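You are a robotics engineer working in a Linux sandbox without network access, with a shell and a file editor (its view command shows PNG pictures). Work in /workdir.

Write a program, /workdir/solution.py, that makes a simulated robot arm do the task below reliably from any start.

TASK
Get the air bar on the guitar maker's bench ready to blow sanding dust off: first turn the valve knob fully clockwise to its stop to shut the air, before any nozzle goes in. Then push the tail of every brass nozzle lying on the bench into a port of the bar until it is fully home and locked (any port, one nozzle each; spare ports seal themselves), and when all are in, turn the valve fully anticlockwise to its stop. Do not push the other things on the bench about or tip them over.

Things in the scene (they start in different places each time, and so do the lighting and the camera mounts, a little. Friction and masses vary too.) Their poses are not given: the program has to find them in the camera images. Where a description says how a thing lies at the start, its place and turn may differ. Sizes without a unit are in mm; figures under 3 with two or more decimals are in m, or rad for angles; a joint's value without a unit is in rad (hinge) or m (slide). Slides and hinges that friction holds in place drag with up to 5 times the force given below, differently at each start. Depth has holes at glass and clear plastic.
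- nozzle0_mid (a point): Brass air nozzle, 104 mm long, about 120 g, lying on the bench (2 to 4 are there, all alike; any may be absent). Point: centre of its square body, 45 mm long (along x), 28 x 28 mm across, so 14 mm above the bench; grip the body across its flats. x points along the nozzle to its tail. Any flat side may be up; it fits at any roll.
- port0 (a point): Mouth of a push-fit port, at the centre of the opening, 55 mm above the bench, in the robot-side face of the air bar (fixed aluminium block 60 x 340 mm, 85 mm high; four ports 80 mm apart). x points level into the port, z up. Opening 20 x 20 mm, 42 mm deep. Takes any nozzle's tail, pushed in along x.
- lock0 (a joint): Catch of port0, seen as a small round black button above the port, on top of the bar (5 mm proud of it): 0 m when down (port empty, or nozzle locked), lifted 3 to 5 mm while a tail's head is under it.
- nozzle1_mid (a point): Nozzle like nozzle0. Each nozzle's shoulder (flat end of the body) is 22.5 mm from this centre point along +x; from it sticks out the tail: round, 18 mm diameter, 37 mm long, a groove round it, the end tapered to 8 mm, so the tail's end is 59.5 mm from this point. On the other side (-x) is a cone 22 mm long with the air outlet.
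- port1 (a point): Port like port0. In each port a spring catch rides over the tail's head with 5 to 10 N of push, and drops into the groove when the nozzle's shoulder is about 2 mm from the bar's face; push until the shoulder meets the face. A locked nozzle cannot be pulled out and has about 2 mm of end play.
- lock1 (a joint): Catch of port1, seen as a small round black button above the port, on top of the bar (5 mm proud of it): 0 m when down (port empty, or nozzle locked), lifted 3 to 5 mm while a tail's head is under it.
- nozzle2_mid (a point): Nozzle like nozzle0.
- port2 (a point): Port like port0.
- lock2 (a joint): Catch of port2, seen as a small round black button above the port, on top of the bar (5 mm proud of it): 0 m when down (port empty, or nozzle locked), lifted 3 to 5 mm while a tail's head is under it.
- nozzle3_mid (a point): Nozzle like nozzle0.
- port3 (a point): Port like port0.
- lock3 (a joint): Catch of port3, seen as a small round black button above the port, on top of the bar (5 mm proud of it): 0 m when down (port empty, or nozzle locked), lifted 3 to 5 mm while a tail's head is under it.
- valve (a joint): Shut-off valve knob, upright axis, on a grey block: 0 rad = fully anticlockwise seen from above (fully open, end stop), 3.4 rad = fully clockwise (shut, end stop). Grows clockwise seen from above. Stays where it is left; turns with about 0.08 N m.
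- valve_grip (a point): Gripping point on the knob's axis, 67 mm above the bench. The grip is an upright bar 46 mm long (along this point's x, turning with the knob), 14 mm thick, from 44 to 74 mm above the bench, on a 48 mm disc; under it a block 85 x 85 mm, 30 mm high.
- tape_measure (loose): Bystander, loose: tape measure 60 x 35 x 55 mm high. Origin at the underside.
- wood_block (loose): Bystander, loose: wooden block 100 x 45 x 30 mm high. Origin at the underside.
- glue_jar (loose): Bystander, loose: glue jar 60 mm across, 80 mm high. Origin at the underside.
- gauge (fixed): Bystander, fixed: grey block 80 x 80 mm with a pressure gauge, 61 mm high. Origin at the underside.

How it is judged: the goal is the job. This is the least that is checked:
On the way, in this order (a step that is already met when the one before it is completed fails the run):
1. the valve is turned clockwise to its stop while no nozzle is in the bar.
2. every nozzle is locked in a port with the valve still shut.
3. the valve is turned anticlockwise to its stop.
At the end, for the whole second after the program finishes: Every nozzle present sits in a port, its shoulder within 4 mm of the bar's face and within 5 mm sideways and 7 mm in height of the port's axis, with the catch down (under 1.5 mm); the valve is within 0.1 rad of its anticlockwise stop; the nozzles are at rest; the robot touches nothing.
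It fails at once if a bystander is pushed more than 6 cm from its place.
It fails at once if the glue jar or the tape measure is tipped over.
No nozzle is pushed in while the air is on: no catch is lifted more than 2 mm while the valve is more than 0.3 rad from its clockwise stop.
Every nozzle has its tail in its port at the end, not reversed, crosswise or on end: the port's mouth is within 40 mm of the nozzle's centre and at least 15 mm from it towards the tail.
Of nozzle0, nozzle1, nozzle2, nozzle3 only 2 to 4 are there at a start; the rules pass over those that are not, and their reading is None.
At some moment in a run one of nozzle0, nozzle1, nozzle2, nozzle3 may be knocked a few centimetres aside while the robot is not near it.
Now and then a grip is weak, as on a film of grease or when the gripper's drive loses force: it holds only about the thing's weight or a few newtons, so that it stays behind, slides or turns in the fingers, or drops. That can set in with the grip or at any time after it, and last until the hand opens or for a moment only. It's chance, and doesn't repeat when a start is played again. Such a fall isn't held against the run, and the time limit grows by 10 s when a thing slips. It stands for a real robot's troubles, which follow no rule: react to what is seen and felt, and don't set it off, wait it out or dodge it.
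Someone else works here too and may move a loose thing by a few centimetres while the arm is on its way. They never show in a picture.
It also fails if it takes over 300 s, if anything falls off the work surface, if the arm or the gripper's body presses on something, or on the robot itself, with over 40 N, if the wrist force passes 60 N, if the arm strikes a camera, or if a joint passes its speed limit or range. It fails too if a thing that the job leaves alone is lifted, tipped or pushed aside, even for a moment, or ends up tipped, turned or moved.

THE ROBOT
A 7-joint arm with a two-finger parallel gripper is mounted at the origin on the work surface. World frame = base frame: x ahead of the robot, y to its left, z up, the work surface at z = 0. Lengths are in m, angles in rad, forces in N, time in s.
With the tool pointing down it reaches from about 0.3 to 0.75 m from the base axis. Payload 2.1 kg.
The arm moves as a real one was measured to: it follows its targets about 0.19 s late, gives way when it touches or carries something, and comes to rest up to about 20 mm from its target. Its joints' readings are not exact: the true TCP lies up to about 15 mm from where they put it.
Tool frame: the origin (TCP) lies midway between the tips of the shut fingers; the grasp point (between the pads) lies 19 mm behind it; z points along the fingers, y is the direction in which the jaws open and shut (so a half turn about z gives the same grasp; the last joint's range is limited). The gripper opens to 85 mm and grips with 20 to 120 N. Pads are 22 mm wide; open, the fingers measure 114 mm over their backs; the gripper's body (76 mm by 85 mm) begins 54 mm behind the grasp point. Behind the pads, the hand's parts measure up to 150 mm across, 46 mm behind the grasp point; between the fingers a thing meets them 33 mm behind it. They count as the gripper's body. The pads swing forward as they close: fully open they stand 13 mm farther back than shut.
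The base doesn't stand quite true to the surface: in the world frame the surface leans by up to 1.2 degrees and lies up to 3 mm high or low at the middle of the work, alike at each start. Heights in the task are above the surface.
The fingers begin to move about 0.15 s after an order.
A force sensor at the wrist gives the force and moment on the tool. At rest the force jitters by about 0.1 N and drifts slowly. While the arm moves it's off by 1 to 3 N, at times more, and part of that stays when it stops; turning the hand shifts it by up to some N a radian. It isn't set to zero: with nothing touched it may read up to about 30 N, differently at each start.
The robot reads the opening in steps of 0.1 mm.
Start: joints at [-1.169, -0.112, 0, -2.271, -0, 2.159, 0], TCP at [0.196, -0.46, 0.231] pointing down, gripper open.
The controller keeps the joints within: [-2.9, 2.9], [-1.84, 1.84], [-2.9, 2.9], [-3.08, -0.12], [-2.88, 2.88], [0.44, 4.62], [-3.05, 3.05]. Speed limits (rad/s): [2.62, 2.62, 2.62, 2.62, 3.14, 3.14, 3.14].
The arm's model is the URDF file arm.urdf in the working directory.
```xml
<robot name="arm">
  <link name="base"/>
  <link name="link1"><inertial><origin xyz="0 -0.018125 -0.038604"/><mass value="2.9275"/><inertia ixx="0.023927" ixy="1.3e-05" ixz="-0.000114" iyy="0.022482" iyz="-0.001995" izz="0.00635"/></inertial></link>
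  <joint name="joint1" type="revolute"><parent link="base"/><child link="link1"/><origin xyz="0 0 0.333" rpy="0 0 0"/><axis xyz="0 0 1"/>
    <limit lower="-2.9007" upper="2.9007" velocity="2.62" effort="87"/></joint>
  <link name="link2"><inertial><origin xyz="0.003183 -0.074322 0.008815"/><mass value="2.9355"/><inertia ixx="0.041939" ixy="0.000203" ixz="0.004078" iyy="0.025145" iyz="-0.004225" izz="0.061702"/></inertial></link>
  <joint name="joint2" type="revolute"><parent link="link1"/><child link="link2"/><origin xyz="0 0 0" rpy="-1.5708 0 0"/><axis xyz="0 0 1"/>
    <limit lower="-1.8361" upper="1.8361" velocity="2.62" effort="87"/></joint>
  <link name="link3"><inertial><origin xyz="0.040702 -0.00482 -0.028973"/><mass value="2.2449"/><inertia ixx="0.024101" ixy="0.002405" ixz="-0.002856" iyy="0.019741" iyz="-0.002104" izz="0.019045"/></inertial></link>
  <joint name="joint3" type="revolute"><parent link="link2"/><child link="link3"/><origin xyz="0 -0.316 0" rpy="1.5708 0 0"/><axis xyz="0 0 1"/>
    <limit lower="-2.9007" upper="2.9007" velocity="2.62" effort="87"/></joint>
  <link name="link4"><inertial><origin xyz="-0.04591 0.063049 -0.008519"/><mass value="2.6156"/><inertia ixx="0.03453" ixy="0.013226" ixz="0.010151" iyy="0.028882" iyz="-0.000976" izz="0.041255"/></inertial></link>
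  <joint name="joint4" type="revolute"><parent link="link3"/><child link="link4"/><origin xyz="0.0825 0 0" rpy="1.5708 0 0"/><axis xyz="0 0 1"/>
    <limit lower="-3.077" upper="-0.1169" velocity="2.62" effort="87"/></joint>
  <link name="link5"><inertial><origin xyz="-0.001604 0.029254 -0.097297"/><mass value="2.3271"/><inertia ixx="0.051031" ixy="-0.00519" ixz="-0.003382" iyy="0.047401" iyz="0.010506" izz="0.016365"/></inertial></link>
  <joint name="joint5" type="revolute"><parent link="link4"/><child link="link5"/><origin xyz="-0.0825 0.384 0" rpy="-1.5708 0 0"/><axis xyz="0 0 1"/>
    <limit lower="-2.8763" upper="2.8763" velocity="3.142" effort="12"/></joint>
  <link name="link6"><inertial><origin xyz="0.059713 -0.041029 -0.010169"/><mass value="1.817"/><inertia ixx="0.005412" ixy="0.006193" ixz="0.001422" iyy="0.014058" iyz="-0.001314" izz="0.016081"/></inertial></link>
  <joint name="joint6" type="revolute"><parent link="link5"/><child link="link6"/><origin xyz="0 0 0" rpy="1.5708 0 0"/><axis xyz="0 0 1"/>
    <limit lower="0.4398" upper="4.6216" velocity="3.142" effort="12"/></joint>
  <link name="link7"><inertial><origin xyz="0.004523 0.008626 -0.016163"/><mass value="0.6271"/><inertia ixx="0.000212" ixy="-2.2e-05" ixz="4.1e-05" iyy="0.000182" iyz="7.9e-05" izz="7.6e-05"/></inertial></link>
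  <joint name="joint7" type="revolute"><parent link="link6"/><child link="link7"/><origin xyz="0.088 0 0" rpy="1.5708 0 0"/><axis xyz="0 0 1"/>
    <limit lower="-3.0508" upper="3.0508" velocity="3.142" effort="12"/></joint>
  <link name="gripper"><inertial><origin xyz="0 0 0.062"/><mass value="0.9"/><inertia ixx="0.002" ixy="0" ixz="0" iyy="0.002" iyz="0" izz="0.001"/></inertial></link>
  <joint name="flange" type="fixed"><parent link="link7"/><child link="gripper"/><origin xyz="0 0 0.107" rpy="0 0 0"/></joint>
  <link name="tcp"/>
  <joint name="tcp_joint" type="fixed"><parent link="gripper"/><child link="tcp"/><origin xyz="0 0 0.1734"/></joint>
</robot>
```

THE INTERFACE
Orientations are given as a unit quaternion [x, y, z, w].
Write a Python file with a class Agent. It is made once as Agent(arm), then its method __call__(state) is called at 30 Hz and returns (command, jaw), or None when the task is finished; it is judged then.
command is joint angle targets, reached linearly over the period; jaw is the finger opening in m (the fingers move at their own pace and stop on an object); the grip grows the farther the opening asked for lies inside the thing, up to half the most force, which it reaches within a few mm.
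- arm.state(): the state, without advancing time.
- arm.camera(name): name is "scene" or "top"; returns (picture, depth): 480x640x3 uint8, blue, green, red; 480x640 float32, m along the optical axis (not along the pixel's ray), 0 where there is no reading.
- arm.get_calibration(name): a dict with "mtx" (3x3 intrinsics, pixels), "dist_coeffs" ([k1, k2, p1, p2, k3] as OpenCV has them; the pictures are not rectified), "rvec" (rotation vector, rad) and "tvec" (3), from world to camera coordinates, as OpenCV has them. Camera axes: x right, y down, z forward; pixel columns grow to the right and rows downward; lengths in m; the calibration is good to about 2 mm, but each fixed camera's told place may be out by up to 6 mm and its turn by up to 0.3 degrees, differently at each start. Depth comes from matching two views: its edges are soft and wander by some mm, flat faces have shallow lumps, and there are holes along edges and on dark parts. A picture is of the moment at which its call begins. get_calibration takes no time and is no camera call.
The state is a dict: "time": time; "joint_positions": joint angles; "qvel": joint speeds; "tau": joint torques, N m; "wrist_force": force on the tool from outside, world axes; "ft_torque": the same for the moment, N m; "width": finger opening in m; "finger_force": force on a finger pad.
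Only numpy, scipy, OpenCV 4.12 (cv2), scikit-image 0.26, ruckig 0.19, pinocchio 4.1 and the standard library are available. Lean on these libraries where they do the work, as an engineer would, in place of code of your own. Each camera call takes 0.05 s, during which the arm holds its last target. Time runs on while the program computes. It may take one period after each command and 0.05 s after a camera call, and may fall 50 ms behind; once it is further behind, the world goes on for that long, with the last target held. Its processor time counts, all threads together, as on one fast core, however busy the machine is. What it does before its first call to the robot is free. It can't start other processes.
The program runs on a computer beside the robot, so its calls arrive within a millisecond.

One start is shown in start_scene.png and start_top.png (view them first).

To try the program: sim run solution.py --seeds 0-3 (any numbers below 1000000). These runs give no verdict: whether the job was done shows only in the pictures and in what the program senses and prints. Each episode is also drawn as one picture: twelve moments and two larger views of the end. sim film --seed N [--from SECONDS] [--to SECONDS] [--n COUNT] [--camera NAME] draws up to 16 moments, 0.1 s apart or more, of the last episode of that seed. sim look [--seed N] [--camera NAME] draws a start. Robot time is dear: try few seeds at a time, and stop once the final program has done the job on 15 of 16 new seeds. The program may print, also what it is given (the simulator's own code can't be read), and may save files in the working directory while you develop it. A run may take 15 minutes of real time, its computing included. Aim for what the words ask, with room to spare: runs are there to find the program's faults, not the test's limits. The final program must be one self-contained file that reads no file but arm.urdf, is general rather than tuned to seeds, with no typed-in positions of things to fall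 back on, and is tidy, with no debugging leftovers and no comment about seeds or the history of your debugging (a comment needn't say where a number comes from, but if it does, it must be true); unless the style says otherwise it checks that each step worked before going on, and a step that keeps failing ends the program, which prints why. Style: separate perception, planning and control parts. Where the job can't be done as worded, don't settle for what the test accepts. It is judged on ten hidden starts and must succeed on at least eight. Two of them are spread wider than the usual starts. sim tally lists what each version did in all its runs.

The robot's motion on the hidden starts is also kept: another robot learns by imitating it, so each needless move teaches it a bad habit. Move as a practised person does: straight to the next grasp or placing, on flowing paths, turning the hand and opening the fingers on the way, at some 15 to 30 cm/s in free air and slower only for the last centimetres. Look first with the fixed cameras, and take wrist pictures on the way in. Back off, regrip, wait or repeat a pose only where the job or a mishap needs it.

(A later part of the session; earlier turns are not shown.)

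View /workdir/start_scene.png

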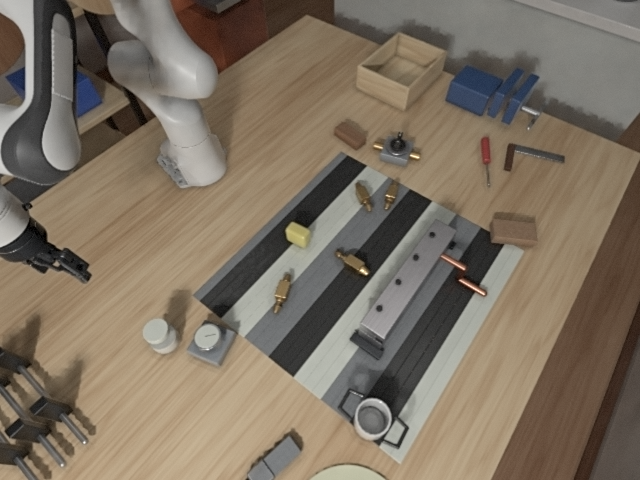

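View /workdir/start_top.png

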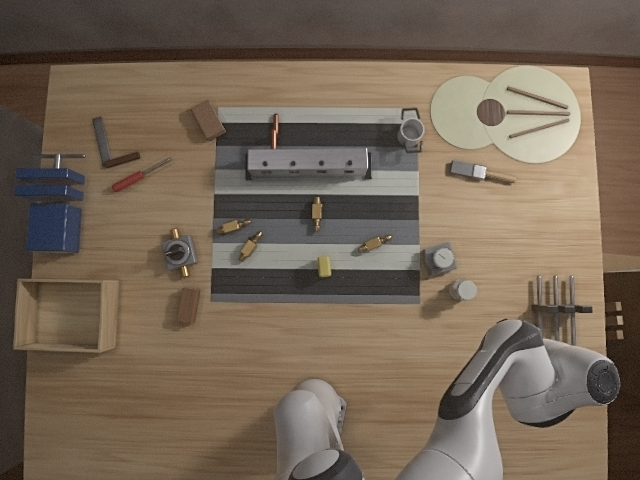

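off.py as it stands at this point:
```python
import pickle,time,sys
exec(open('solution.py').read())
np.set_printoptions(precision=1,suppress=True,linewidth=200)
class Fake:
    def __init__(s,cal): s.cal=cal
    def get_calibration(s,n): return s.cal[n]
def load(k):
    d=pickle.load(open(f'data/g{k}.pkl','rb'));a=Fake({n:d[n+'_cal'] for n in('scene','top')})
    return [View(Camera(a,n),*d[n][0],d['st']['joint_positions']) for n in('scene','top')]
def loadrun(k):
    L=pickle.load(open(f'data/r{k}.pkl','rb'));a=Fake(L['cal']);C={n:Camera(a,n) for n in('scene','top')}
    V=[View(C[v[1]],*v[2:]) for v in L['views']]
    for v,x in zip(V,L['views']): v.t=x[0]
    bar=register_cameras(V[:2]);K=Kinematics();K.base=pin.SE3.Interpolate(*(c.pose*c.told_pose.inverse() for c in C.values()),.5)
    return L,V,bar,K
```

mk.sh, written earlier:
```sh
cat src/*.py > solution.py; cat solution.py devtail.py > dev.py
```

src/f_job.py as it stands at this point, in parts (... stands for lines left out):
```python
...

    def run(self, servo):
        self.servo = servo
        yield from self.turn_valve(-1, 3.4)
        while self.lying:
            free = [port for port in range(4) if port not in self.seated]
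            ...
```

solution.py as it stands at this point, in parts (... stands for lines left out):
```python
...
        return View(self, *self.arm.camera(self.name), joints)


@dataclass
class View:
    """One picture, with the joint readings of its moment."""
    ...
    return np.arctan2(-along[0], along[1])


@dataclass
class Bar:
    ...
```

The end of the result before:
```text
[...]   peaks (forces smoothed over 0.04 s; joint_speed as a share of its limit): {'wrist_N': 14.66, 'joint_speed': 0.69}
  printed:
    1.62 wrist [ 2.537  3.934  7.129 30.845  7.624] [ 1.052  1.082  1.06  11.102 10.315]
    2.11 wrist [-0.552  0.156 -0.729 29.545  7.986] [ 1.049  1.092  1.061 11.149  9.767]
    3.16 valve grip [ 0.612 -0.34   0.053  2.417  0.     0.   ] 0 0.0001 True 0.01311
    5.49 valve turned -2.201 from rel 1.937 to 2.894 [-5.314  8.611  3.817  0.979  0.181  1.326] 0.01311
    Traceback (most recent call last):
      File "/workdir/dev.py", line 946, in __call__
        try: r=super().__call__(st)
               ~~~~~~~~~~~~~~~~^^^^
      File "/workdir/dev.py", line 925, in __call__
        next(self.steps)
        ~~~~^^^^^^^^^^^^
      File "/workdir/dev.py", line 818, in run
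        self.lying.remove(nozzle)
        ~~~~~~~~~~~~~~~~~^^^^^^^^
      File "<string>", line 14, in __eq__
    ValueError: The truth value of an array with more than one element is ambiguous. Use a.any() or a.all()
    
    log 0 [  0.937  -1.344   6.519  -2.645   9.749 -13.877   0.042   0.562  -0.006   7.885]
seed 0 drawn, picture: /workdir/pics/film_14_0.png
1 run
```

```bash
cd /workdir; sed -i 's/^@dataclass$/@dataclass(eq=False)/' src/*.py; sed -i 's/yield from self.turn_valve(-1, 3.4)/yield from self.turn_valve(-1, 3.4 - (self.valve.block_yaw - self.valve.knob_yaw) % np.pi)/' src/f_job.py; sh mk.sh; sim run dev.py --seeds 0; cat > tr.py <<'E'
import pickle,sys,numpy as np
np.set_printoptions(precision=1,suppress=True,linewidth=220,floatmode='fixed')
L=pickle.load(open(f'data/r{sys.argv[1]}.pkl','rb'));a,b,n=float(sys.argv[2]),float(sys.argv[3]),int(sys.argv[4])
for x in [x for x in L['ticks'] if a<=x['st']['time']<=b][::n]:
    s=x['st'];print('%.2f'%s['time'],np.round(x['pref'][:4]*1e3).astype(int),(x['pose']-x['pref'])[:4]*1e3,np.round((s['joint_positions']-x['ref'])*1e3).astype(int),x['w'][:3],'%.2f w%.1f f%.0f'%(x['w'][5],s['width']*1e3,s['finger_force']))
E
python3 tr.py 1 0 13 3
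```

```text
seed 0: ran (28.47 s)
  peaks (forces smoothed over 0.04 s; joint_speed as a share of its limit): {'wrist_N': 17.55, 'joint_speed': 0.66}
  printed:
    1.27 wrist [ 2.407  3.831  7.189 32.043 10.416] [ 1.023  1.058  1.058 10.07   8.888]
    1.78 wrist [ 0.036 -0.025 -0.612 22.503  0.612] [ 1.046  1.116  1.064 12.059  9.761]
    2.80 valve grip [ 0.612 -0.34   0.053 -0.725  0.     0.   ] 0 0.0001 True 0.01311
    5.13 valve turned -2.201 from rel 1.937 to 2.878 [ 7.273 -4.666  1.46   0.188 -1.097  1.469] 0.01311
    7.73 wrist [-0.267  0.671  1.136 16.375 -7.633] [ 1.101  1.121  1.082 12.606 12.204]
    7.73 pick Nozzle(centre=([ 0.494, -0.272,  0.014]), yaw=(0.9362826485049034), misfit=(0.0031806249457852864), margin=(2.0415599703408556)) None Grasp(pose=([ 0.493, -0.274,  0.007,  0.936,  0.   ,  0.   ]), opening=0.056, clearance=(0.043121641166570274))
    9.42 gripped 0 True 0.02702 [ 1.194 -0.676 -5.772]
    10.62 wrist [-0.674 -0.147  1.412 27.96   7.87 ] [ 1.126  1.105  1.108 12.168 12.921]
    11.40 wrist [-0.899 -0.496  0.967 11.164 -0.271] [ 1.162  1.152  1.137 13.87  13.559]
    13.28 pushed 0 0.04426 [-15.099   1.087   3.367] [24.765 -1.349  0.419]
    13.28 wrist [  0.376   0.323  -0.505  16.322 -31.082] [ 1.18   1.13   1.138 13.164 13.982]
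    15.53 wrist [-0.217 -0.916  0.682 31.012 -2.574] [ 1.125  1.087  1.191 10.183 11.502]
    15.53 pick Nozzle(centre=([0.584, 0.202, 0.014]), yaw=(3.024644494085665), misfit=(0.0037874138448524956), margin=(2.38227889280358)) None Grasp(pose=([0.586, 0.202, 0.007, 3.025, 0.   , 0.   ]), opening=0.056, clearance=(0.031059645166926046))
    17.22 gripped 0 True 0.02702 [ 3.971 -0.433 -6.207]
    19.35 wrist [ 1.094  0.786 -0.062 21.881 -0.176] [ 1.177  1.101  1.203 10.298 13.017]
    20.13 wrist [-0.377  0.397  1.356 21.982 -9.973] [ 1.233  1.169  1.224 13.628 14.196]
    21.98 pushed 3 0.0406 [-14.944   2.956   3.647] [21.101 -0.041  0.028]
    21.98 wrist [ -0.636  -0.304  -0.442  13.217 -20.042] [ 1.233  1.133  1.218 11.773 14.011]
    23.90 wrist [ 0.277  0.263 -1.32   7.816 15.295] [ 1.083  1.06   1.092 10.184 10.859]
    24.38 wrist [-0.235 -0.368 -1.483  1.342 15.934] [ 1.076  1.085  1.068 11.005 10.869]
    25.83 valve grip [ 0.612 -0.34   0.053 -2.925  0.     0.   ] 0 0 True 0.01311
    26.00 valve turned 0.0224 from rel 2.878 to 2.908 [ 0.569  3.543  2.313  0.867 -0.125 -0.751] 0.01311
    log 1 [-2.659  0.806 12.772 -4.752 28.265 -9.041 -0.165  0.452 -0.674 10.125]
seed 0 drawn, picture: /workdir/pics/film_15_0.png
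1 run
0.00 [  192  -461   219 -1169] [0.0 0.0 0.0 0.0] [ -7  -2   0  -3  18   4 -16] [ 2.9  5.4 -9.3] 0.05 w85.4 f0
0.20 [  193  -460   218 -1168] [-1.0 -0.3  0.2 -0.5] [ -8  -3   0  -3  17   3 -17] [ 1.4  5.2 -9.2] 0.05 w85.4 f0
0.30 [  200  -458   217 -1160] [-3.3  0.3 -0.4  5.3] [ -7  -3   0  -4   3  -1 -14] [ 0.3  4.7 -8.2] 0.06 w85.4 f0
0.40 [  215  -454   213 -1144] [-0.2  3.0 -2.1  6.9] [ 2 -2  0 -7  1  0 -6] [ 1.0  5.6 -8.6] 0.05 w85.4 f0
0.50 [  238  -447   207 -1120] [ 2.4  2.5 -2.5  3.9] [ 5 -1  1 -8  1  8  2] [ 2.6  5.8 -9.0] 0.05 w85.4 f0
0.60 [  264  -440   201 -1093] [ 0.5  1.2 -1.4 -2.5] [ 0  0  2 -4  1  4  4] [ 2.0  5.6 -9.6] 0.04 w85.4 f0
0.70 [  290  -432   194 -1065] [-2.3 -1.8  0.3 -6.9] [-8 -2  2 -1  0  2  1] [ 0.9  5.2 -9.2] 0.05 w85.4 f0
0.80 [  317  -425   188 -1037] [-2.9 -2.9  1.3 -6.5] [-10  -4   2  -2   0   4  -1] [ 1.1  5.5 -9.6] 0.05 w85.4 f0
0.90 [  343  -417   181 -1010] [-1.1 -0.8  1.1 -4.8] [-5 -4  2 -3  0  3  3] [ 1.5  5.2 -9.7] 0.03 w85.4 f0
1.00 [ 369 -410  175 -982] [ 0.8  0.7  0.8 -2.7] [ 0 -4  2 -4 -1  5  5] [  2.5   6.2 -10.2] 0.03 w85.4 f0
1.10 [ 395 -402  169 -954] [ 0.5  0.4  0.6 -1.7] [-1 -3  2 -3 -1  4  4] [ 2.0  5.9 -9.8] 0.05 w85.4 f0
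1.20 [ 421 -395  162 -927] [-1.1 -0.6  0.5 -1.9] [-4 -3  2 -4 -2  3  1] [ 2.4  6.4 -9.8] 0.03 w85.4 f0
1.35 [ 461 -384  152 -885] [-0.7  3.6  3.0  0.5] [  1 -10   2  -5   1  -7   2] [  1.2   6.2 -10.6] 0.05 w85.4 f0
1.45 [ 487 -376  146 -857] [-2.7  5.6  3.4 -2.6] [  2 -17   2 -15   2  -6   5] [ 0.7  5.3 -9.4] 0.03 w85.4 f0
1.55 [ 513 -369  139 -830] [-3.3  3.4  2.7 -0.6] [ -2 -17   2 -18   3   1  -1] [ 0.5  6.4 -9.0] 0.04 w75.5 f0
1.65 [ 539 -361  133 -802] [-0.3  0.2  0.1  0.7] [ -3  -7   2 -12   3  14  -3] [ 1.6  6.1 -8.3] 0.06 w61.4 f0
1.75 [ 565 -354  127 -774] [ 1.0  0.5 -3.3  0.8] [-2  1  2 -9  3 17 -2] [  1.4   6.3 -10.6] 0.05 w47.0 f0
1.90 [ 597 -345  117 -741] [ 3.6  3.4 -1.9  3.0] [ 3  4  2 -1  6  9 -1] [ 1.9  0.0 -0.2] -0.02 w46.1 f0
2.00 [ 608 -341  107 -729] [2.6 3.6 4.1 3.9] [ 3 -5  2  3  4 -6 -1] [ 1.6 -0.4  3.2] 0.00 w46.1 f0
2.10 [ 612 -340   93 -725] [-2.7  3.4  1.5  5.3] [  1  -5   2  -1  -2 -16  -1] [-0.6 -0.1  1.8] -0.01 w46.1 f0
2.20 [ 612 -340   78 -725] [-2.2  1.1 -6.0  3.1] [ 1 10 -1  3 -2 -5 -2] [-1.1 -1.1  0.6] 0.00 w46.1 f0
2.30 [ 612 -340   67 -725] [ -3.7   1.0 -14.5   2.2] [ 1 24 -3  6 -1  0 -2] [-0.7  0.2 -1.4] -0.01 w46.1 f0
2.40 [ 609 -339   49 -722] [ 1.6 -0.9  2.1  0.4] [  3  11  -3  29  -2 -31   2] [-0.4  0.1 -0.4] -0.02 w46.1 f0
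2.50 [ 609 -339   49 -722] [ 6.6 -3.5  6.4  0.6] [  3   7  -3  28  -2 -13   2] [ 0.4 -1.3  2.1] -0.02 w44.6 f0
2.60 [ 609 -339   49 -722] [ 3.6 -2.0  1.2  1.0] [ 3  8 -3 16 -2 -4  2] [-4.9 -7.8 30.4] 0.11 w30.3 f20
2.70 [ 609 -339   49 -722] [ 1.6 -5.9  2.9  0.9] [ 2  4 -6 14 -8 -4  2] [-10.2  -7.2  11.8] -0.01 w15.3 f8
2.80 [ 609 -339   49 -722] [ 0.8 -6.6  3.0 -2.0] [ 1  3 -7 14 -6 -5  2] [ 1.1 -0.7  1.7] 0.06 w13.1 f61
2.90 [ 609 -341   49 -749] [ 0.5 -4.3  3.0 24.3] [  3  -1  -7   6  -6  -2 -22] [ 1.0 -0.9  3.1] 0.07 w13.1 f61
3.00 [ 609 -343   49 -816] [ 0.4 -2.8  3.0 45.1] [  5  -3  -6   2  -6   0 -42] [3.4 1.7 1.5] 0.24 w13.1 f61
3.10 [ 609 -344   49 -913] [ 0.9 -1.3  3.0 30.5] [  6  -4  -5   0  -6   1 -25] [4.7 4.2 2.0] 0.26 w13.1 f61
3.20 [  610  -344    49 -1013] [ 1.3 -0.3  3.0 13.8] [ 6 -5 -4 -2 -6  3 -7] [4.3 3.6 2.0] 0.26 w13.1 f61
3.30 [  610  -344    49 -1113] [ 1.5  0.1  3.0 19.9] [  6  -6  -3  -3  -6   4 -13] [5.3 4.2 1.8] 0.25 w13.1 f61
3.40 [  611  -344    49 -1213] [ 1.7  0.4  3.0 17.9] [  5  -6  -2  -4  -6   5 -11] [5.2 4.2 2.7] 0.27 w13.1 f61
3.50 [  612  -344    49 -1313] [ 1.8  0.5  3.0 16.8] [  4  -6  -1  -5  -6   6 -10] [6.4 5.0 2.1] 0.27 w13.1 f61
3.60 [  612  -344    49 -1413] [ 1.9  0.5  3.0 18.5] [  4  -6   0  -5  -6   7 -12] [6.3 4.4 1.5] 0.27 w13.1 f61
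3.70 [  613  -344    49 -1513] [ 2.0  0.4  3.0 17.5] [  3  -6   0  -5  -6   7 -11] [7.2 3.5 2.5] 0.26 w13.1 f61
3.80 [  614  -344    49 -1613] [ 2.1  0.3  3.0 17.7] [  3  -6   0  -4  -6   7 -11] [7.8 3.1 2.8] 0.26 w13.1 f61
3.90 [  615  -343    49 -1713] [ 2.1  0.1  3.0 17.7] [  3  -6   0  -4  -6   7 -11] [8.3 2.5 1.6] 0.26 w13.1 f61
4.00 [  616  -343    49 -1813] [ 2.1 -0.0  3.0 17.4] [  3  -6   0  -4  -6   7 -11] [7.7 3.0 2.2] 0.27 w13.1 f61
4.10 [  617  -343    49 -1913] [ 2.1 -0.2  3.0 17.4] [  3  -5   0  -3  -6   7 -11] [9.0 1.5 2.3] 0.25 w13.1 f61
4.20 [  617  -344    49 -2013] [ 2.1 -0.4  3.0 17.3] [  2  -5   0  -3  -6   7 -11] [9.4 1.0 3.0] 0.26 w13.1 f61
4.30 [  618  -344    49 -2113] [ 2.1 -0.6  3.1 17.2] [  2  -5   0  -3  -6   7 -12] [9.5 0.6 2.5] 0.28 w13.1 f61
4.40 [  619  -344    49 -2213] [ 2.0 -0.8  3.1 17.1] [  2  -5   0  -3  -6   7 -12] [8.4 0.0 2.5] 0.27 w13.1 f61
4.50 [  620  -344    49 -2313] [ 1.9 -0.9  3.1 17.0] [  2  -5   0  -3  -6   7 -12] [ 9.0 -1.6  2.2] 0.27 w13.1 f61
4.60 [  621  -345    49 -2413] [ 1.8 -1.1  3.1 16.9] [  2  -5   0  -3  -6   7 -12] [ 9.2 -1.8  2.4] 0.27 w13.1 f61
4.70 [  621  -345    49 -2513] [ 1.7 -1.3  3.1 16.8] [  2  -5  -1  -3  -6   7 -12] [ 8.5 -3.2  2.8] 0.28 w13.1 f61
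4.80 [  622  -346    49 -2613] [ 1.5 -1.5  3.1 16.7] [  2  -5  -1  -3  -6   7 -12] [ 8.5 -3.5  2.0] 0.30 w13.1 f61
4.90 [  622  -346    49 -2713] [ 1.3 -1.7  3.1 16.6] [  2  -5  -2  -3  -6   6 -12] [ 8.9 -4.2  2.7] 0.28 w13.1 f61
5.00 [  623  -347    49 -2813] [ 1.2 -1.8  3.1 16.6] [  3  -5  -3  -3  -6   6 -12] [ 8.6 -4.8  2.7] 0.28 w13.1 f61
5.10 [  623  -348    49 -2913] [ 1.0 -1.9  3.1 16.5] [  3  -6  -3  -3  -6   6 -12] [ 7.2 -4.5  2.2] 0.35 w13.1 f61
5.20 [  624  -350    52 -2925] [  0.0  -0.0   0.1 -39.1] [  5  -5  -3 -10  -6  11  45] [ 7.3 -5.4  2.1] 2.51 w13.2 f93
5.30 [  624  -350    52 -2925] [-0.1 -0.1  0.0 24.7] [  5  -3  -3  -6  -9   7 -17] [ 9.5 -2.6 -4.0] -0.04 w14.6 f1
5.40 [  624  -350    52 -2925] [-1.4  4.0 -0.4 19.6] [  4  -2  -1  -3   1  -8 -16] [ 8.1 -1.8 -4.0] -0.04 w29.0 f0
5.50 [  624  -350    52 -2925] [ -0.9   2.8  -0.4 -11.3] [ 3 -1 -1 -1  1 -7 13] [ 7.9 -3.8 -3.8] -0.05 w39.9 f0
5.60 [  624  -350    54 -2925] [ 0.1  0.0 -2.0 -2.7] [ 0  4 -1  2  1  1  2] [ 6.8 -3.4 -4.8] -0.05 w40.0 f0
5.70 [  624  -350    63 -2925] [ 4.9 -3.3 -2.5  1.3] [ 0 13 -1 12  1 14 -2] [ 8.4 -3.7 -4.8] -0.05 w40.0 f0
5.80 [  624  -350    79 -2913] [ 6.5 -4.3 -0.5 -8.7] [ 0 15 -1 21  0  9  8] [ 9.5 -4.3 -3.8] -0.05 w40.0 f0
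5.90 [  622  -348    96 -2855] [  4.2  -2.8   2.5 -12.3] [  0  11  -1  26   0 -12  12] [ 8.7 -5.1 -1.4] -0.08 w40.0 f0
6.00 [  618  -346   109 -2736] [  3.3  -2.0   2.9 -12.0] [  1  10  -1  25   0 -16  12] [10.3 -2.4 -0.7] -0.06 w40.0 f0
6.10 [  612  -343   114 -2565] [ -0.1  -0.3  -1.8 -13.6] [  0  13  -1  19   0 -19  14] [ 8.6 -1.1 -2.5] -0.04 w40.0 f0
6.20 [  606  -339   115 -2376] [ 1.5 -1.1 -5.2 -8.4] [ 0 19 -1 20  0 -9  8] [ 8.3 -1.2 -3.6] -0.03 w40.0 f0
6.30 [  599  -335   115 -2186] [ 4.4 -2.8 -4.6 -9.1] [ 0 23 -1 26  0 -4  9] [ 7.7 -1.6 -3.8] -0.04 w40.0 f0
6.40 [  593  -332   115 -1996] [ 4.0 -2.7 -1.3 -8.6] [  0  19  -1  29   0 -13   8] [ 7.8  0.3 -4.1] -0.04 w40.0 f0
6.50 [  586  -328   115 -1806] [ 4.0 -2.7  1.6 -6.1] [  0  11  -1  22   0 -10   6] [ 6.3  0.8 -3.5] -0.06 w40.0 f0
6.60 [  580  -324   115 -1616] [ 3.3 -2.4  1.6 -5.7] [ 0  7 -1 16  0 -5  5] [ 6.3  1.0 -3.5] -0.06 w40.0 f0
6.70 [  573  -320   115 -1426] [ 2.7 -2.1  0.4 -4.6] [ 0  8 -1 14  0 -4  4] [ 7.5  2.0 -2.8] -0.06 w40.0 f0
6.80 [  567  -317   115 -1236] [ 3.3 -2.5  0.0 -3.7] [ 0  9 -1 14  0 -1  3] [ 5.0  1.9 -3.8] -0.06 w40.0 f0
6.90 [  560  -313   115 -1046] [ 3.1 -2.5  0.4 -3.3] [ 0  8 -1 13  0 -1  3] [ 3.8  2.1 -1.7] -0.07 w40.0 f0
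7.00 [ 554 -309  115 -856] [ 2.4 -2.1  1.1 -2.6] [ 0  5 -1 10  0 -2  2] [ 3.5  2.6 -3.0] -0.06 w40.0 f0
7.10 [ 547 -305  115 -666] [ 2.0 -1.8  1.5 -2.1] [ 0  2  0  7  0 -1  2] [ 3.0  2.8 -2.5] -0.07 w40.0 f0
7.20 [ 541 -302  115 -476] [ 1.4 -1.2  1.2 -1.7] [-1  1  0  5  0 -1  1] [ 1.5  2.1 -3.1] -0.07 w40.0 f0
7.30 [ 534 -298  115 -286] [ 0.9 -0.9  0.5 -1.4] [-1  1  0  3  0  0  1] [ 1.1  1.3 -3.7] -0.08 w40.0 f0
7.40 [ 528 -294  115  -96] [ 0.6 -0.8  0.0 -1.2] [-1  2  0  2  0  1  1] [ 0.4  1.1 -2.3] -0.08 w40.0 f0
7.50 [ 521 -290  115   94] [ 0.4 -0.6 -0.1 -1.0] [-1  1  0  2  0  0  1] [-0.0  0.3 -2.9] -0.10 w45.9 f0
7.60 [ 515 -287  115  284] [ 0.1 -0.4  0.0 -0.7] [-1  1  0  1  0  0  0] [-0.1 -0.4 -3.9] -0.09 w55.9 f0
7.70 [ 508 -283  115  474] [-0.1 -0.2  0.1 -0.6] [-1  0  0  0  0 -1  0] [-0.6 -1.0 -4.1] -0.08 w56.0 f0
7.85 [ 499 -278  114  741] [-0.9  0.6  1.6 -0.4] [-1 -5  1 -2  2 -4 -1] [ 0.6 -1.5  0.6] 0.00 w56.0 f0
7.95 [ 495 -275  107  863] [-2.4  1.6  4.8 -4.6] [  0 -13   1  -4   2 -14   3] [ 0.1 -2.1  3.5] -0.00 w56.0 f0
8.05 [ 493 -274   95  923] [-8.2  5.1  0.6 21.8] [  0 -17   1 -20   3 -12 -24] [-0.2 -1.7  1.3] 0.01 w56.0 f0
8.15 [ 493 -274   77  936] [-11.9   7.8  -7.4  17.1] [  0  -9   1 -32   5   2 -20] [-1.8 -2.7 -0.4] 0.00 w56.0 f0
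8.25 [ 493 -274   57  936] [-6.7  5.4 -8.4 16.7] [  1   2   1 -24   6  17 -20] [ 0.4 -3.3 -0.8] 0.02 w56.0 f0
8.35 [ 493 -274   39  936] [-1.3  2.7 -2.4 13.5] [  1  -1   1  -9   7   9 -18] [ 0.2 -3.9  0.4] 0.00 w56.0 f0
8.45 [ 493 -274   26  936] [ 0.7  1.6  3.6 13.3] [  2 -10   1  -6   6   0 -16] [-0.1 -2.7  0.8] -0.00 w56.0 f0
8.55 [ 493 -274   17  936] [ 2.0  0.9  6.0 12.6] [  2 -15   1  -7   5   3 -14] [ 0.5 -2.8  0.4] -0.01 w56.0 f0
8.65 [ 493 -274   13  936] [ 1.0  1.2  4.4 11.0] [  2 -12   1  -9   5   5 -13] [ 0.4 -3.8 -0.1] 0.01 w56.0 f0
8.75 [ 493 -274    9  936] [-0.3  1.6  1.8 10.3] [  1  -8   1  -9   4   6 -13] [ 0.7 -2.5  0.1] 0.01 w56.0 f0
8.85 [ 493 -274    7  936] [-0.2  1.3  0.3  9.2] [  1  -4   1  -8   3   8 -11] [ 0.1 -2.5 -0.3] -0.01 w56.0 f0
8.95 [ 493 -274    7  936] [0.6 0.9 0.4 8.2] [  1  -3   1  -5   3   7 -10] [ 0.0 -2.9  0.6] -0.00 w56.0 f0
9.05 [ 493 -274    7  936] [0.6 0.8 0.4 7.3] [ 1 -3  1 -5  3  7 -9] [ 0.1 -3.0  0.4] -0.01 w56.0 f0
9.15 [ 493 -274    7  936] [0.6 0.8 0.4 6.4] [ 1 -3  1 -5  3  7 -8] [ 0.3 -2.9  0.5] -0.00 w54.6 f0
9.25 [ 493 -274    7  936] [0.6 0.7 0.4 5.8] [ 1 -3  1 -5  2  7 -7] [ 0.1 -2.8  0.7] 0.01 w40.2 f0
9.35 [ 493 -274    7  936] [0.7 0.5 0.9 5.4] [ 0 -3  1 -4  2  7 -6] [ 1.2 -3.0  0.7] -0.01 w27.0 f61
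9.45 [ 493 -274    7  936] [0.7 0.4 0.8 4.7] [ 0 -3  0 -4  2  6 -6] [ 0.5 -2.8 -0.3] -0.00 w27.0 f61
9.55 [ 493 -274    9  936] [ 1.0  0.2 -1.2  4.2] [ 0  2  0 -2  2  9 -5] [ 0.0 -2.6 -1.7] -0.01 w27.0 f61
9.65 [ 493 -274   17  936] [ 3.2 -1.2 -4.2  4.1] [ 0 13  0  4  1 18 -4] [ 0.7 -3.5 -2.3] -0.00 w27.0 f61
9.75 [ 493 -274   32  936] [ 4.3 -2.3 -4.1  3.8] [ 0 16  0 10 -1 14 -3] [ 0.4 -3.5 -2.5] 0.01 w27.0 f61
9.85 [ 493 -274   53  936] [ 4.4 -3.0 -0.7  3.4] [-1 10  0 11 -2  7 -2] [ 0.5 -2.8 -0.6] -0.01 w27.0 f61
9.95 [ 493 -273   75  931] [ 3.3 -4.0  3.2  7.1] [-3  1  0  9 -4  0 -7] [-0.1 -2.8 -0.6] -0.01 w27.0 f61
10.05 [ 494 -266   94  896] [ 0.9 -5.7  4.3  9.7] [ -7  -2   0  10  -5  -7 -13] [-0.1 -3.7  0.7] -0.01 w27.0 f61
10.15 [ 498 -251  108  815] [-2.0 -3.4  0.5 11.3] [ -6   2   0   7  -7 -12 -12] [ 0.0 -3.0  0.1] 0.00 w27.0 f61
10.25 [ 503 -228  114  691] [-4.6  1.6 -6.2 12.8] [ 0  9  1 -2 -8 -8 -6] [-2.0 -1.8 -0.2] 0.01 w27.0 f61
10.35 [ 509 -201  115  547] [-5.5  4.5 -9.3  6.7] [ 3 14  3 -2 -9 -9  6] [-0.7 -1.2 -2.9] 0.01 w27.0 f61
10.45 [ 515 -173  115  402] [ 0.5 -0.1 -4.9  2.9] [ -1  14   3   7 -10   0   6] [ 0.3  0.8 -1.7] -0.00 w27.0 f61
10.55 [ 521 -146  115  256] [ 3.2 -5.2  1.3  1.5] [-9  7  3 12 -9 -1 -1] [ 1.7 -1.0  1.0] -0.02 w27.0 f61
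10.70 [ 530 -106  114   42] [-1.6 -2.4  1.8 -4.4] [-7 -5  3 -1 -5 -5  4] [2.4 0.5 1.0] -0.00 w27.0 f61
10.80 [535 -85 110 -69] [-5.7  2.4  3.4  8.4] [  0 -16   3 -10  -4 -16  -2] [-0.6  2.4  0.7] 0.01 w27.0 f61
10.90 [ 538  -73   98 -134] [ -5.4   2.7   4.7 -16.6] [  1 -19   3 -12  -4 -14  24] [2.3 3.2 1.1] -0.01 w27.0 f61
11.00 [ 539  -69   82 -157] [ -5.0   0.5   0.3 -16.2] [ -3  -9   3 -10  -3  -7  19] [ 2.1  2.2 -0.6] 0.00 w27.0 f61
11.10 [ 539  -68   66 -158] [ -6.4  -0.9  -6.5 -17.2] [-3  6  0 -8 -2 -1 16] [ 0.9  0.3 -2.9] 0.01 w27.0 f61
11.20 [ 539  -68   55 -158] [-2.4 -0.5 -7.6 -8.8] [-2 12  0 -6 -2 16  9] [ 0.4  2.4 -3.6] 0.00 w27.0 f61
11.30 [ 539  -68   50 -158] [ 2.7  0.6 -1.3 -4.2] [ 2  4  0 -1 -1 15  7] [ 0.7  1.8 -1.1] 0.00 w27.0 f61
11.40 [ 539  -68   49 -158] [ 7.0  0.2  4.3 -4.0] [ 2 -2  0  5 -1 13  7] [ 1.2 -0.2  1.4] 0.01 w27.0 f61
11.55 [ 541  -69   49 -158] [-4.2  0.6  1.3 -5.7] [  2 -10  -2 -11   0  -4   6] [-0.7  0.2 -0.6] -0.01 w27.0 f61
11.65 [ 546  -70   49 -158] [-7.6  1.1  0.6 -5.8] [  2 -16  -2 -23   0   2   6] [-1.1  0.2 -0.3] -0.02 w27.0 f61
11.75 [ 551  -70   49 -158] [-1.2  0.4  3.9 -5.9] [  2 -15  -2 -15   0   9   7] [ 0.5 -1.2  0.5] 0.02 w27.0 f61
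11.85 [ 556  -71   49 -158] [ 2.3  0.1  4.7 -5.5] [  3 -10  -2  -5   0   8   6] [ 0.6 -0.6  0.8] -0.01 w27.0 f61
11.95 [ 561  -72   49 -158] [ 0.2  0.6  1.5 -4.4] [ 3 -5 -2 -5  0  5  5] [ 0.8 -0.2 -0.8] -0.01 w27.0 f61
12.05 [ 565  -73   49 -158] [-0.1  0.8 -0.6 -4.4] [ 3 -2 -2 -8  0 12  6] [-0.4  0.3 -1.3] -0.01 w27.0 f61
12.15 [ 570  -73   49 -158] [-0.2  0.5  0.0 -5.0] [ 3 -3 -2 -7  0  9  6] [-0.8 -1.3 -0.6] -0.07 w27.0 f61
12.25 [ 575  -74   49 -158] [-0.9 -0.9  1.5 -6.6] [ 3 -7 -4 -7  0  4  5] [-0.3  0.4 -0.1] 0.00 w27.0 f61
12.35 [ 580  -75   49 -158] [-1.5 -0.7  1.2 -6.0] [  3  -8  -4 -10   0   6   5] [-1.0 -1.2 -0.9] -0.07 w27.0 f61
12.45 [ 585  -76   49 -158] [-2.6 -0.5 -0.2 -6.2] [  3  -6  -4 -11   0   6   5] [-7.7 -0.5  6.9] -0.08 w27.0 f62
12.55 [ 588  -76   50 -158] [-5.9  0.1  0.3 -6.3] [  4  -9  -4 -12   0  -8   6] [-6.0 -0.4  0.8] -0.04 w27.0 f61
12.65 [ 592  -77   50 -158] [-8.2  0.5  0.3 -6.3] [  4 -14  -4 -20   0  -6   6] [-7.5 -0.3  1.7] -0.06 w27.0 f61
12.75 [ 596  -78   50 -158] [-8.3  0.6  0.2 -6.5] [  4 -16  -4 -23   0  -2   6] [-4.1 -1.3 -1.1] -0.06 w27.0 f61
12.85 [ 600  -78   50 -158] [-5.6  0.2  0.0 -6.5] [  4 -12  -4 -20   1   5   6] [-3.7 -1.2 -0.1] -0.06 w27.0 f61
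12.95 [ 604  -79   50 -158] [-5.8  0.1 -0.3 -5.1] [  4  -9  -4 -14   1  -3   4] [-9.3  0.0  6.3] 0.00 w27.0 f62
```

View /workdir/pics/film_15_0.png

```bash
cd /workdir; python3 tr.py 1 12.9 13.8 1;  python3 tr.py 1 25.2 26.3 2; cat > vv.py <<'E'
from off import *
L,V,bar,K=loadrun(int(sys.argv[1]));K.applied=L['est'];ims=[]
for v in V[2:]:
    p=K.tool(v.joints)[0].translation;u=v.camera.project(p*[1,1,0]+[.01,0,.04])[0]
    A=np.array([[4,0,192-4*u[0]],[0,4,192-4*u[1]]]);im=cv2.warpAffine(cv2.convertScaleAbs(v.colour,alpha=1.3),A,(384,384),flags=cv2.INTER_CUBIC)
    cv2.circle(im,tuple((v.camera.project(p)[0]*4+A[:,2]).astype(int)),2,(0,0,255),-1);cv2.putText(im,'%.1f'%v.t,(5,20),0,.6,(0,255,0),2);ims.append(im)
ims+=[ims[0]*0]*(-len(ims)%5)
cv2.imwrite('v.png',np.vstack([np.hstack(ims[i:i+5]) for i in range(0,len(ims),5)]))
E
python3 vv.py 1
```

View /workdir/v.png

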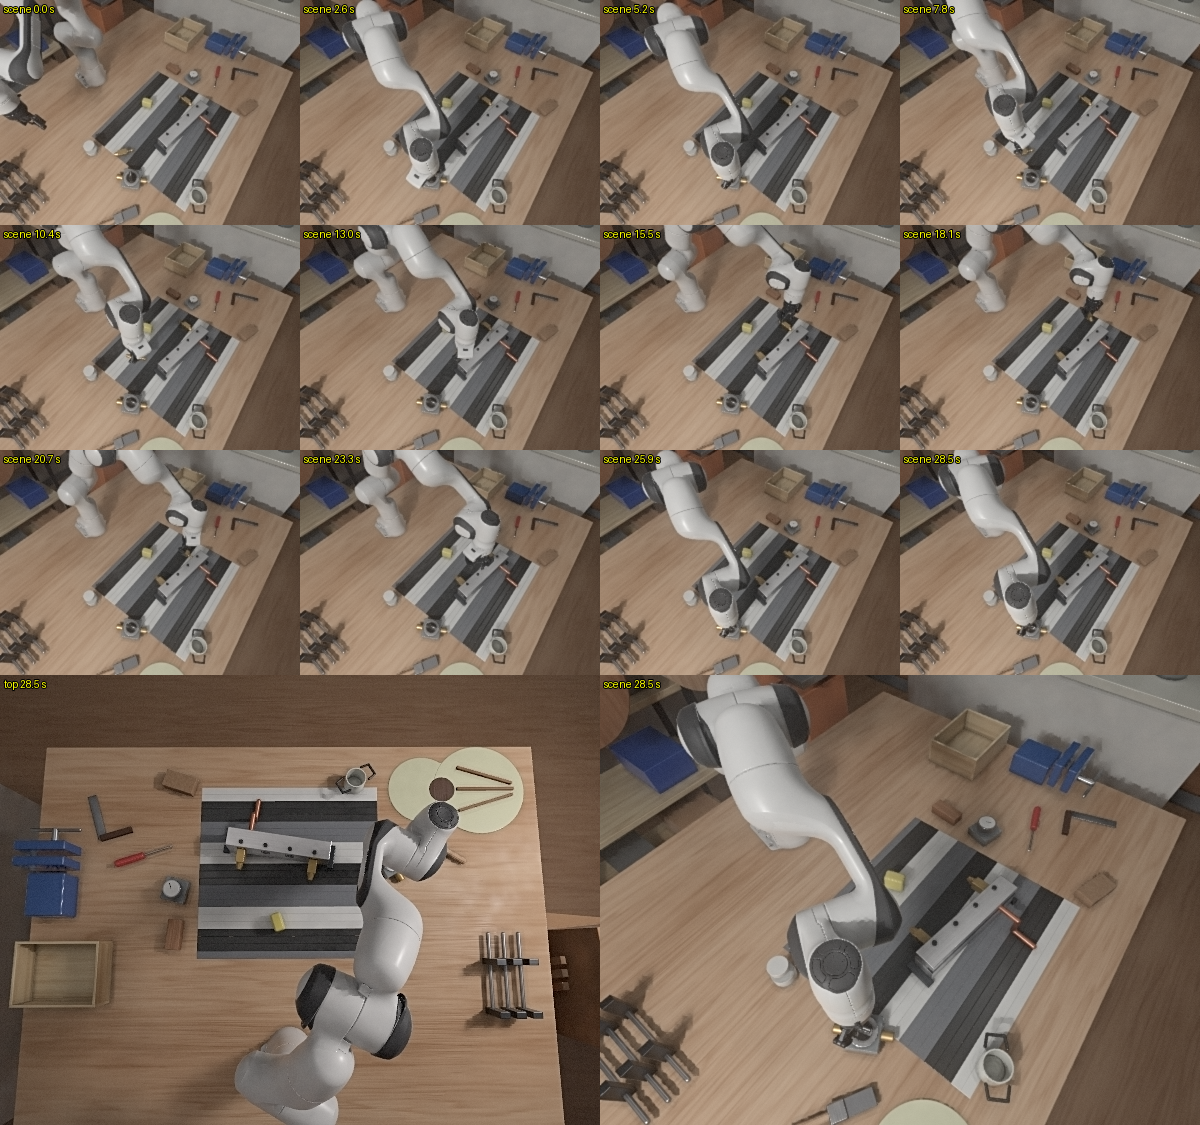

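```text
12.92 [ 603  -79   50 -158] [-4.5 -0.1 -0.1 -5.8] [  3  -9  -4 -16   1   4   5] [-7.4  0.3  6.4] 0.03 w27.0 f62
12.95 [ 604  -79   50 -158] [-5.8  0.1 -0.3 -5.1] [  4  -9  -4 -14   1  -3   4] [-9.3  0.0  6.3] 0.00 w27.0 f62
12.98 [ 605  -79   50 -158] [-7.0  0.3  0.1 -5.0] [  4 -10  -4 -14   1 -10   5] [-6.7 -0.3  0.9] -0.02 w27.0 f61
13.02 [ 606  -79   50 -158] [-8.2  0.5  0.5 -5.0] [  4 -12  -4 -15   1 -14   5] [-7.7  0.1 -0.7] -0.00 w27.0 f61
13.05 [ 607  -80   50 -158] [-9.4  0.7  0.5 -5.0] [  4 -14  -4 -17   1 -16   5] [-10.2   0.5   2.4] -0.01 w27.0 f61
13.08 [ 608  -80   50 -158] [-10.3   0.9   0.4  -5.0] [  4 -16  -4 -20   1 -15   5] [-11.8   1.0   4.0] -0.02 w27.0 f61
13.12 [ 609  -80   50 -158] [-11.2   1.0   0.2  -5.0] [  4 -17  -4 -24   1 -13   5] [-13.2   1.1   5.0] -0.02 w27.0 f61
13.15 [ 610  -80   50 -158] [-11.9   1.2   0.0  -5.0] [  4 -19  -4 -27   1 -11   5] [-14.1   1.2   4.2] -0.02 w27.0 f61
13.18 [ 611  -80   51 -158] [-12.7   1.3  -0.1  -5.0] [  4 -21  -4 -30   1 -10   5] [-14.1   1.4   3.5] -0.00 w27.0 f61
13.22 [ 612  -80   51 -158] [-13.4   1.5  -0.2  -5.0] [  4 -22  -4 -33   1  -9   5] [-13.9   1.1   3.0] -0.01 w27.0 f61
13.25 [ 612  -81   51 -158] [-14.2   1.6  -0.2  -5.0] [  4 -23  -4 -34   1 -10   5] [-14.3   1.2   3.2] -0.01 w27.0 f61
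13.28 [ 598  -79   51 -163] [0.0 0.0 0.0 0.0] [  5  12  -4  26   0 -37   0] [-15.1   1.1   3.4] -0.01 w27.0 f61
13.37 [ 598  -79   51 -163] [ 0.3  0.2 -0.0 -0.3] [  5  15  -4  32   2 -44   0] [-17.4   1.9   4.6] -0.01 w27.0 f61
13.40 [ 598  -79   51 -163] [ 0.3  0.2  0.0 -0.4] [  5  15  -4  34   2 -47   0] [-17.5   1.8   4.6] 0.00 w27.0 f61
13.43 [ 598  -79   51 -163] [ 0.1  0.3 -0.1 -0.5] [  5  16  -4  34   2 -48   0] [-13.3   1.7   6.3] 0.01 w27.0 f61
13.47 [ 598  -79   51 -163] [ 0.0  0.3 -0.2 -0.5] [  5  13  -4  29   2 -40   0] [-8.6  1.5  3.0] -0.01 w27.0 f61
13.50 [ 598  -79   51 -163] [ 0.2  0.3 -0.4 -0.5] [  5   9  -4  19   2 -26   0] [-3.0  0.3 -0.9] 0.01 w28.4 f1
13.53 [ 598  -79   51 -163] [ 2.1  0.1 -0.2 -0.6] [ 5  6 -4 10  3 -6  0] [-0.9  1.1 -0.0] -0.02 w32.8 f0
13.57 [ 598  -79   51 -163] [ 4.3 -0.2  0.5 -0.6] [ 5  4 -4  4  3 11  0] [-0.7  0.3  0.8] -0.01 w37.7 f0
13.60 [ 598  -79   51 -163] [ 5.4 -0.3  1.2 -0.7] [ 5  2 -4  1  3 18  0] [-0.2 -0.1  0.9] 0.00 w42.6 f0
13.63 [ 598  -79   51 -163] [ 5.7 -0.4  1.8 -0.7] [ 5  1 -4  1  3 18  0] [ 0.7 -0.2  1.2] 0.00 w43.9 f0
13.67 [ 598  -79   51 -163] [ 5.3 -0.4  1.8 -0.8] [ 5  0 -4  1  3 17  0] [ 1.5 -0.2  1.9] -0.02 w44.0 f0
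13.70 [ 598  -79   52 -163] [ 3.7 -0.2  1.0 -0.9] [ 5  1 -4  1  3 11  0] [-0.1 -0.1 -0.1] -0.00 w44.0 f0
13.73 [ 598  -79   53 -163] [ 2.4 -0.1  0.0 -1.0] [ 4  2 -4  1  3  8  0] [-0.0  0.3 -0.4] -0.02 w44.0 f0
13.77 [ 598  -79   55 -163] [ 2.2 -0.1 -0.7 -1.1] [ 4  3 -4  1  3  9  0] [-0.6  0.1 -0.6] -0.01 w44.0 f0
13.80 [ 598  -79   58 -163] [ 3.2 -0.3 -0.7 -1.1] [ 4  4 -4  1  2 13  0] [-1.0 -0.8 -0.6] -0.01 w44.0 f0
25.20 [  612  -340    54 -2925] [  0.9  -0.0   0.8 -10.4] [ 1  3  0  9  0 -9 11] [-0.3 -1.6 -0.4] 0.00 w45.9 f0
25.27 [  612  -340    53 -2925] [ 0.1  0.2 -0.3 -9.6] [  0   5   0   9   0 -10  10] [-0.4 -2.2 -1.1] 0.01 w45.9 f0
25.33 [  612  -340    53 -2925] [-0.2  0.1 -1.4 -8.7] [ 0  7  0  9  0 -9  8] [-0.8 -1.4 -1.6] -0.01 w45.9 f0
25.40 [  612  -340    53 -2925] [ 0.6 -0.5 -1.2 -8.1] [ 0  7  0  9  0 -6  7] [-0.3 -1.8 -0.6] 0.00 w45.9 f0
25.47 [  612  -340    53 -2925] [ 1.3 -0.9 -0.7 -7.7] [ 0  6  0  9  0 -3  7] [-0.0 -1.5 -0.6] -0.02 w45.9 f0
25.53 [  612  -340    53 -2925] [ 1.4 -0.9 -0.6 -7.3] [ 0  6  0  9  0 -3  7] [-0.5 -1.5 -0.6] -0.00 w44.6 f0
25.60 [  612  -340    53 -2925] [ 1.4 -0.9 -0.6 -6.8] [ 0  6  0  9  0 -3  6] [-0.4 -1.8 -0.6] 0.01 w35.2 f0
25.67 [  612  -340    53 -2925] [ 1.6 -2.1 -0.3 -4.5] [ 0  6 -1  9 -3 -1  6] [  2.9 -10.0  -7.3] 0.16 w25.3 f5
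25.73 [  612  -340    53 -2925] [ 2.6 -7.1  0.2 -2.7] [-4  7 -1  9 -9 12  4] [ 5.0 -9.9 -5.5] 0.19 w15.3 f5
25.80 [  612  -340    53 -2925] [ 2.9 -7.6  0.3  5.5] [-7  7  2  9 -9 14 -6] [ 1.9 -6.7 -1.9] 0.60 w13.1 f58
25.87 [  613  -341    53 -2921] [ 2.4 -6.4  0.3  3.5] [-6  5  2  5 -9 15 -3] [ 1.7 -1.8  1.9] 0.08 w13.1 f58
25.93 [  613  -343    53 -2898] [  1.8  -4.9   0.3 -18.4] [-5  1  2 -2 -9 18 20] [ 1.6 -1.2  0.4] 0.01 w13.1 f58
26.00 [  615  -348    53 -2895] [0.0 0.0 0.0 0.0] [  0 -10   2 -20  -9  24   7] [0.6 3.5 2.3] -0.75 w13.1 f59
26.07 [  615  -348    53 -2895] [ 0.1 -0.1  0.0 52.8] [  0  -7   2 -14  -9  17 -46] [-0.7  3.5  3.4] -0.74 w13.1 f59
26.13 [  615  -348    53 -2895] [ 0.0 -0.3  0.1 56.6] [ -1  -4   2  -9  -4  12 -54] [0.4 6.7 1.2] -0.14 w13.1 f59
26.20 [  615  -348    53 -2895] [-0.6 -0.0 -0.4 -5.8] [-2 -3  2 -6 -1  6  6] [-4.2  6.0  2.1] -0.46 w19.0 f0
26.27 [  615  -348    53 -2895] [ -2.1   0.8  -1.0 -24.4] [-2 -2  2 -6 -1  0 25] [-3.8  6.9  2.8] -0.46 w28.8 f0
```

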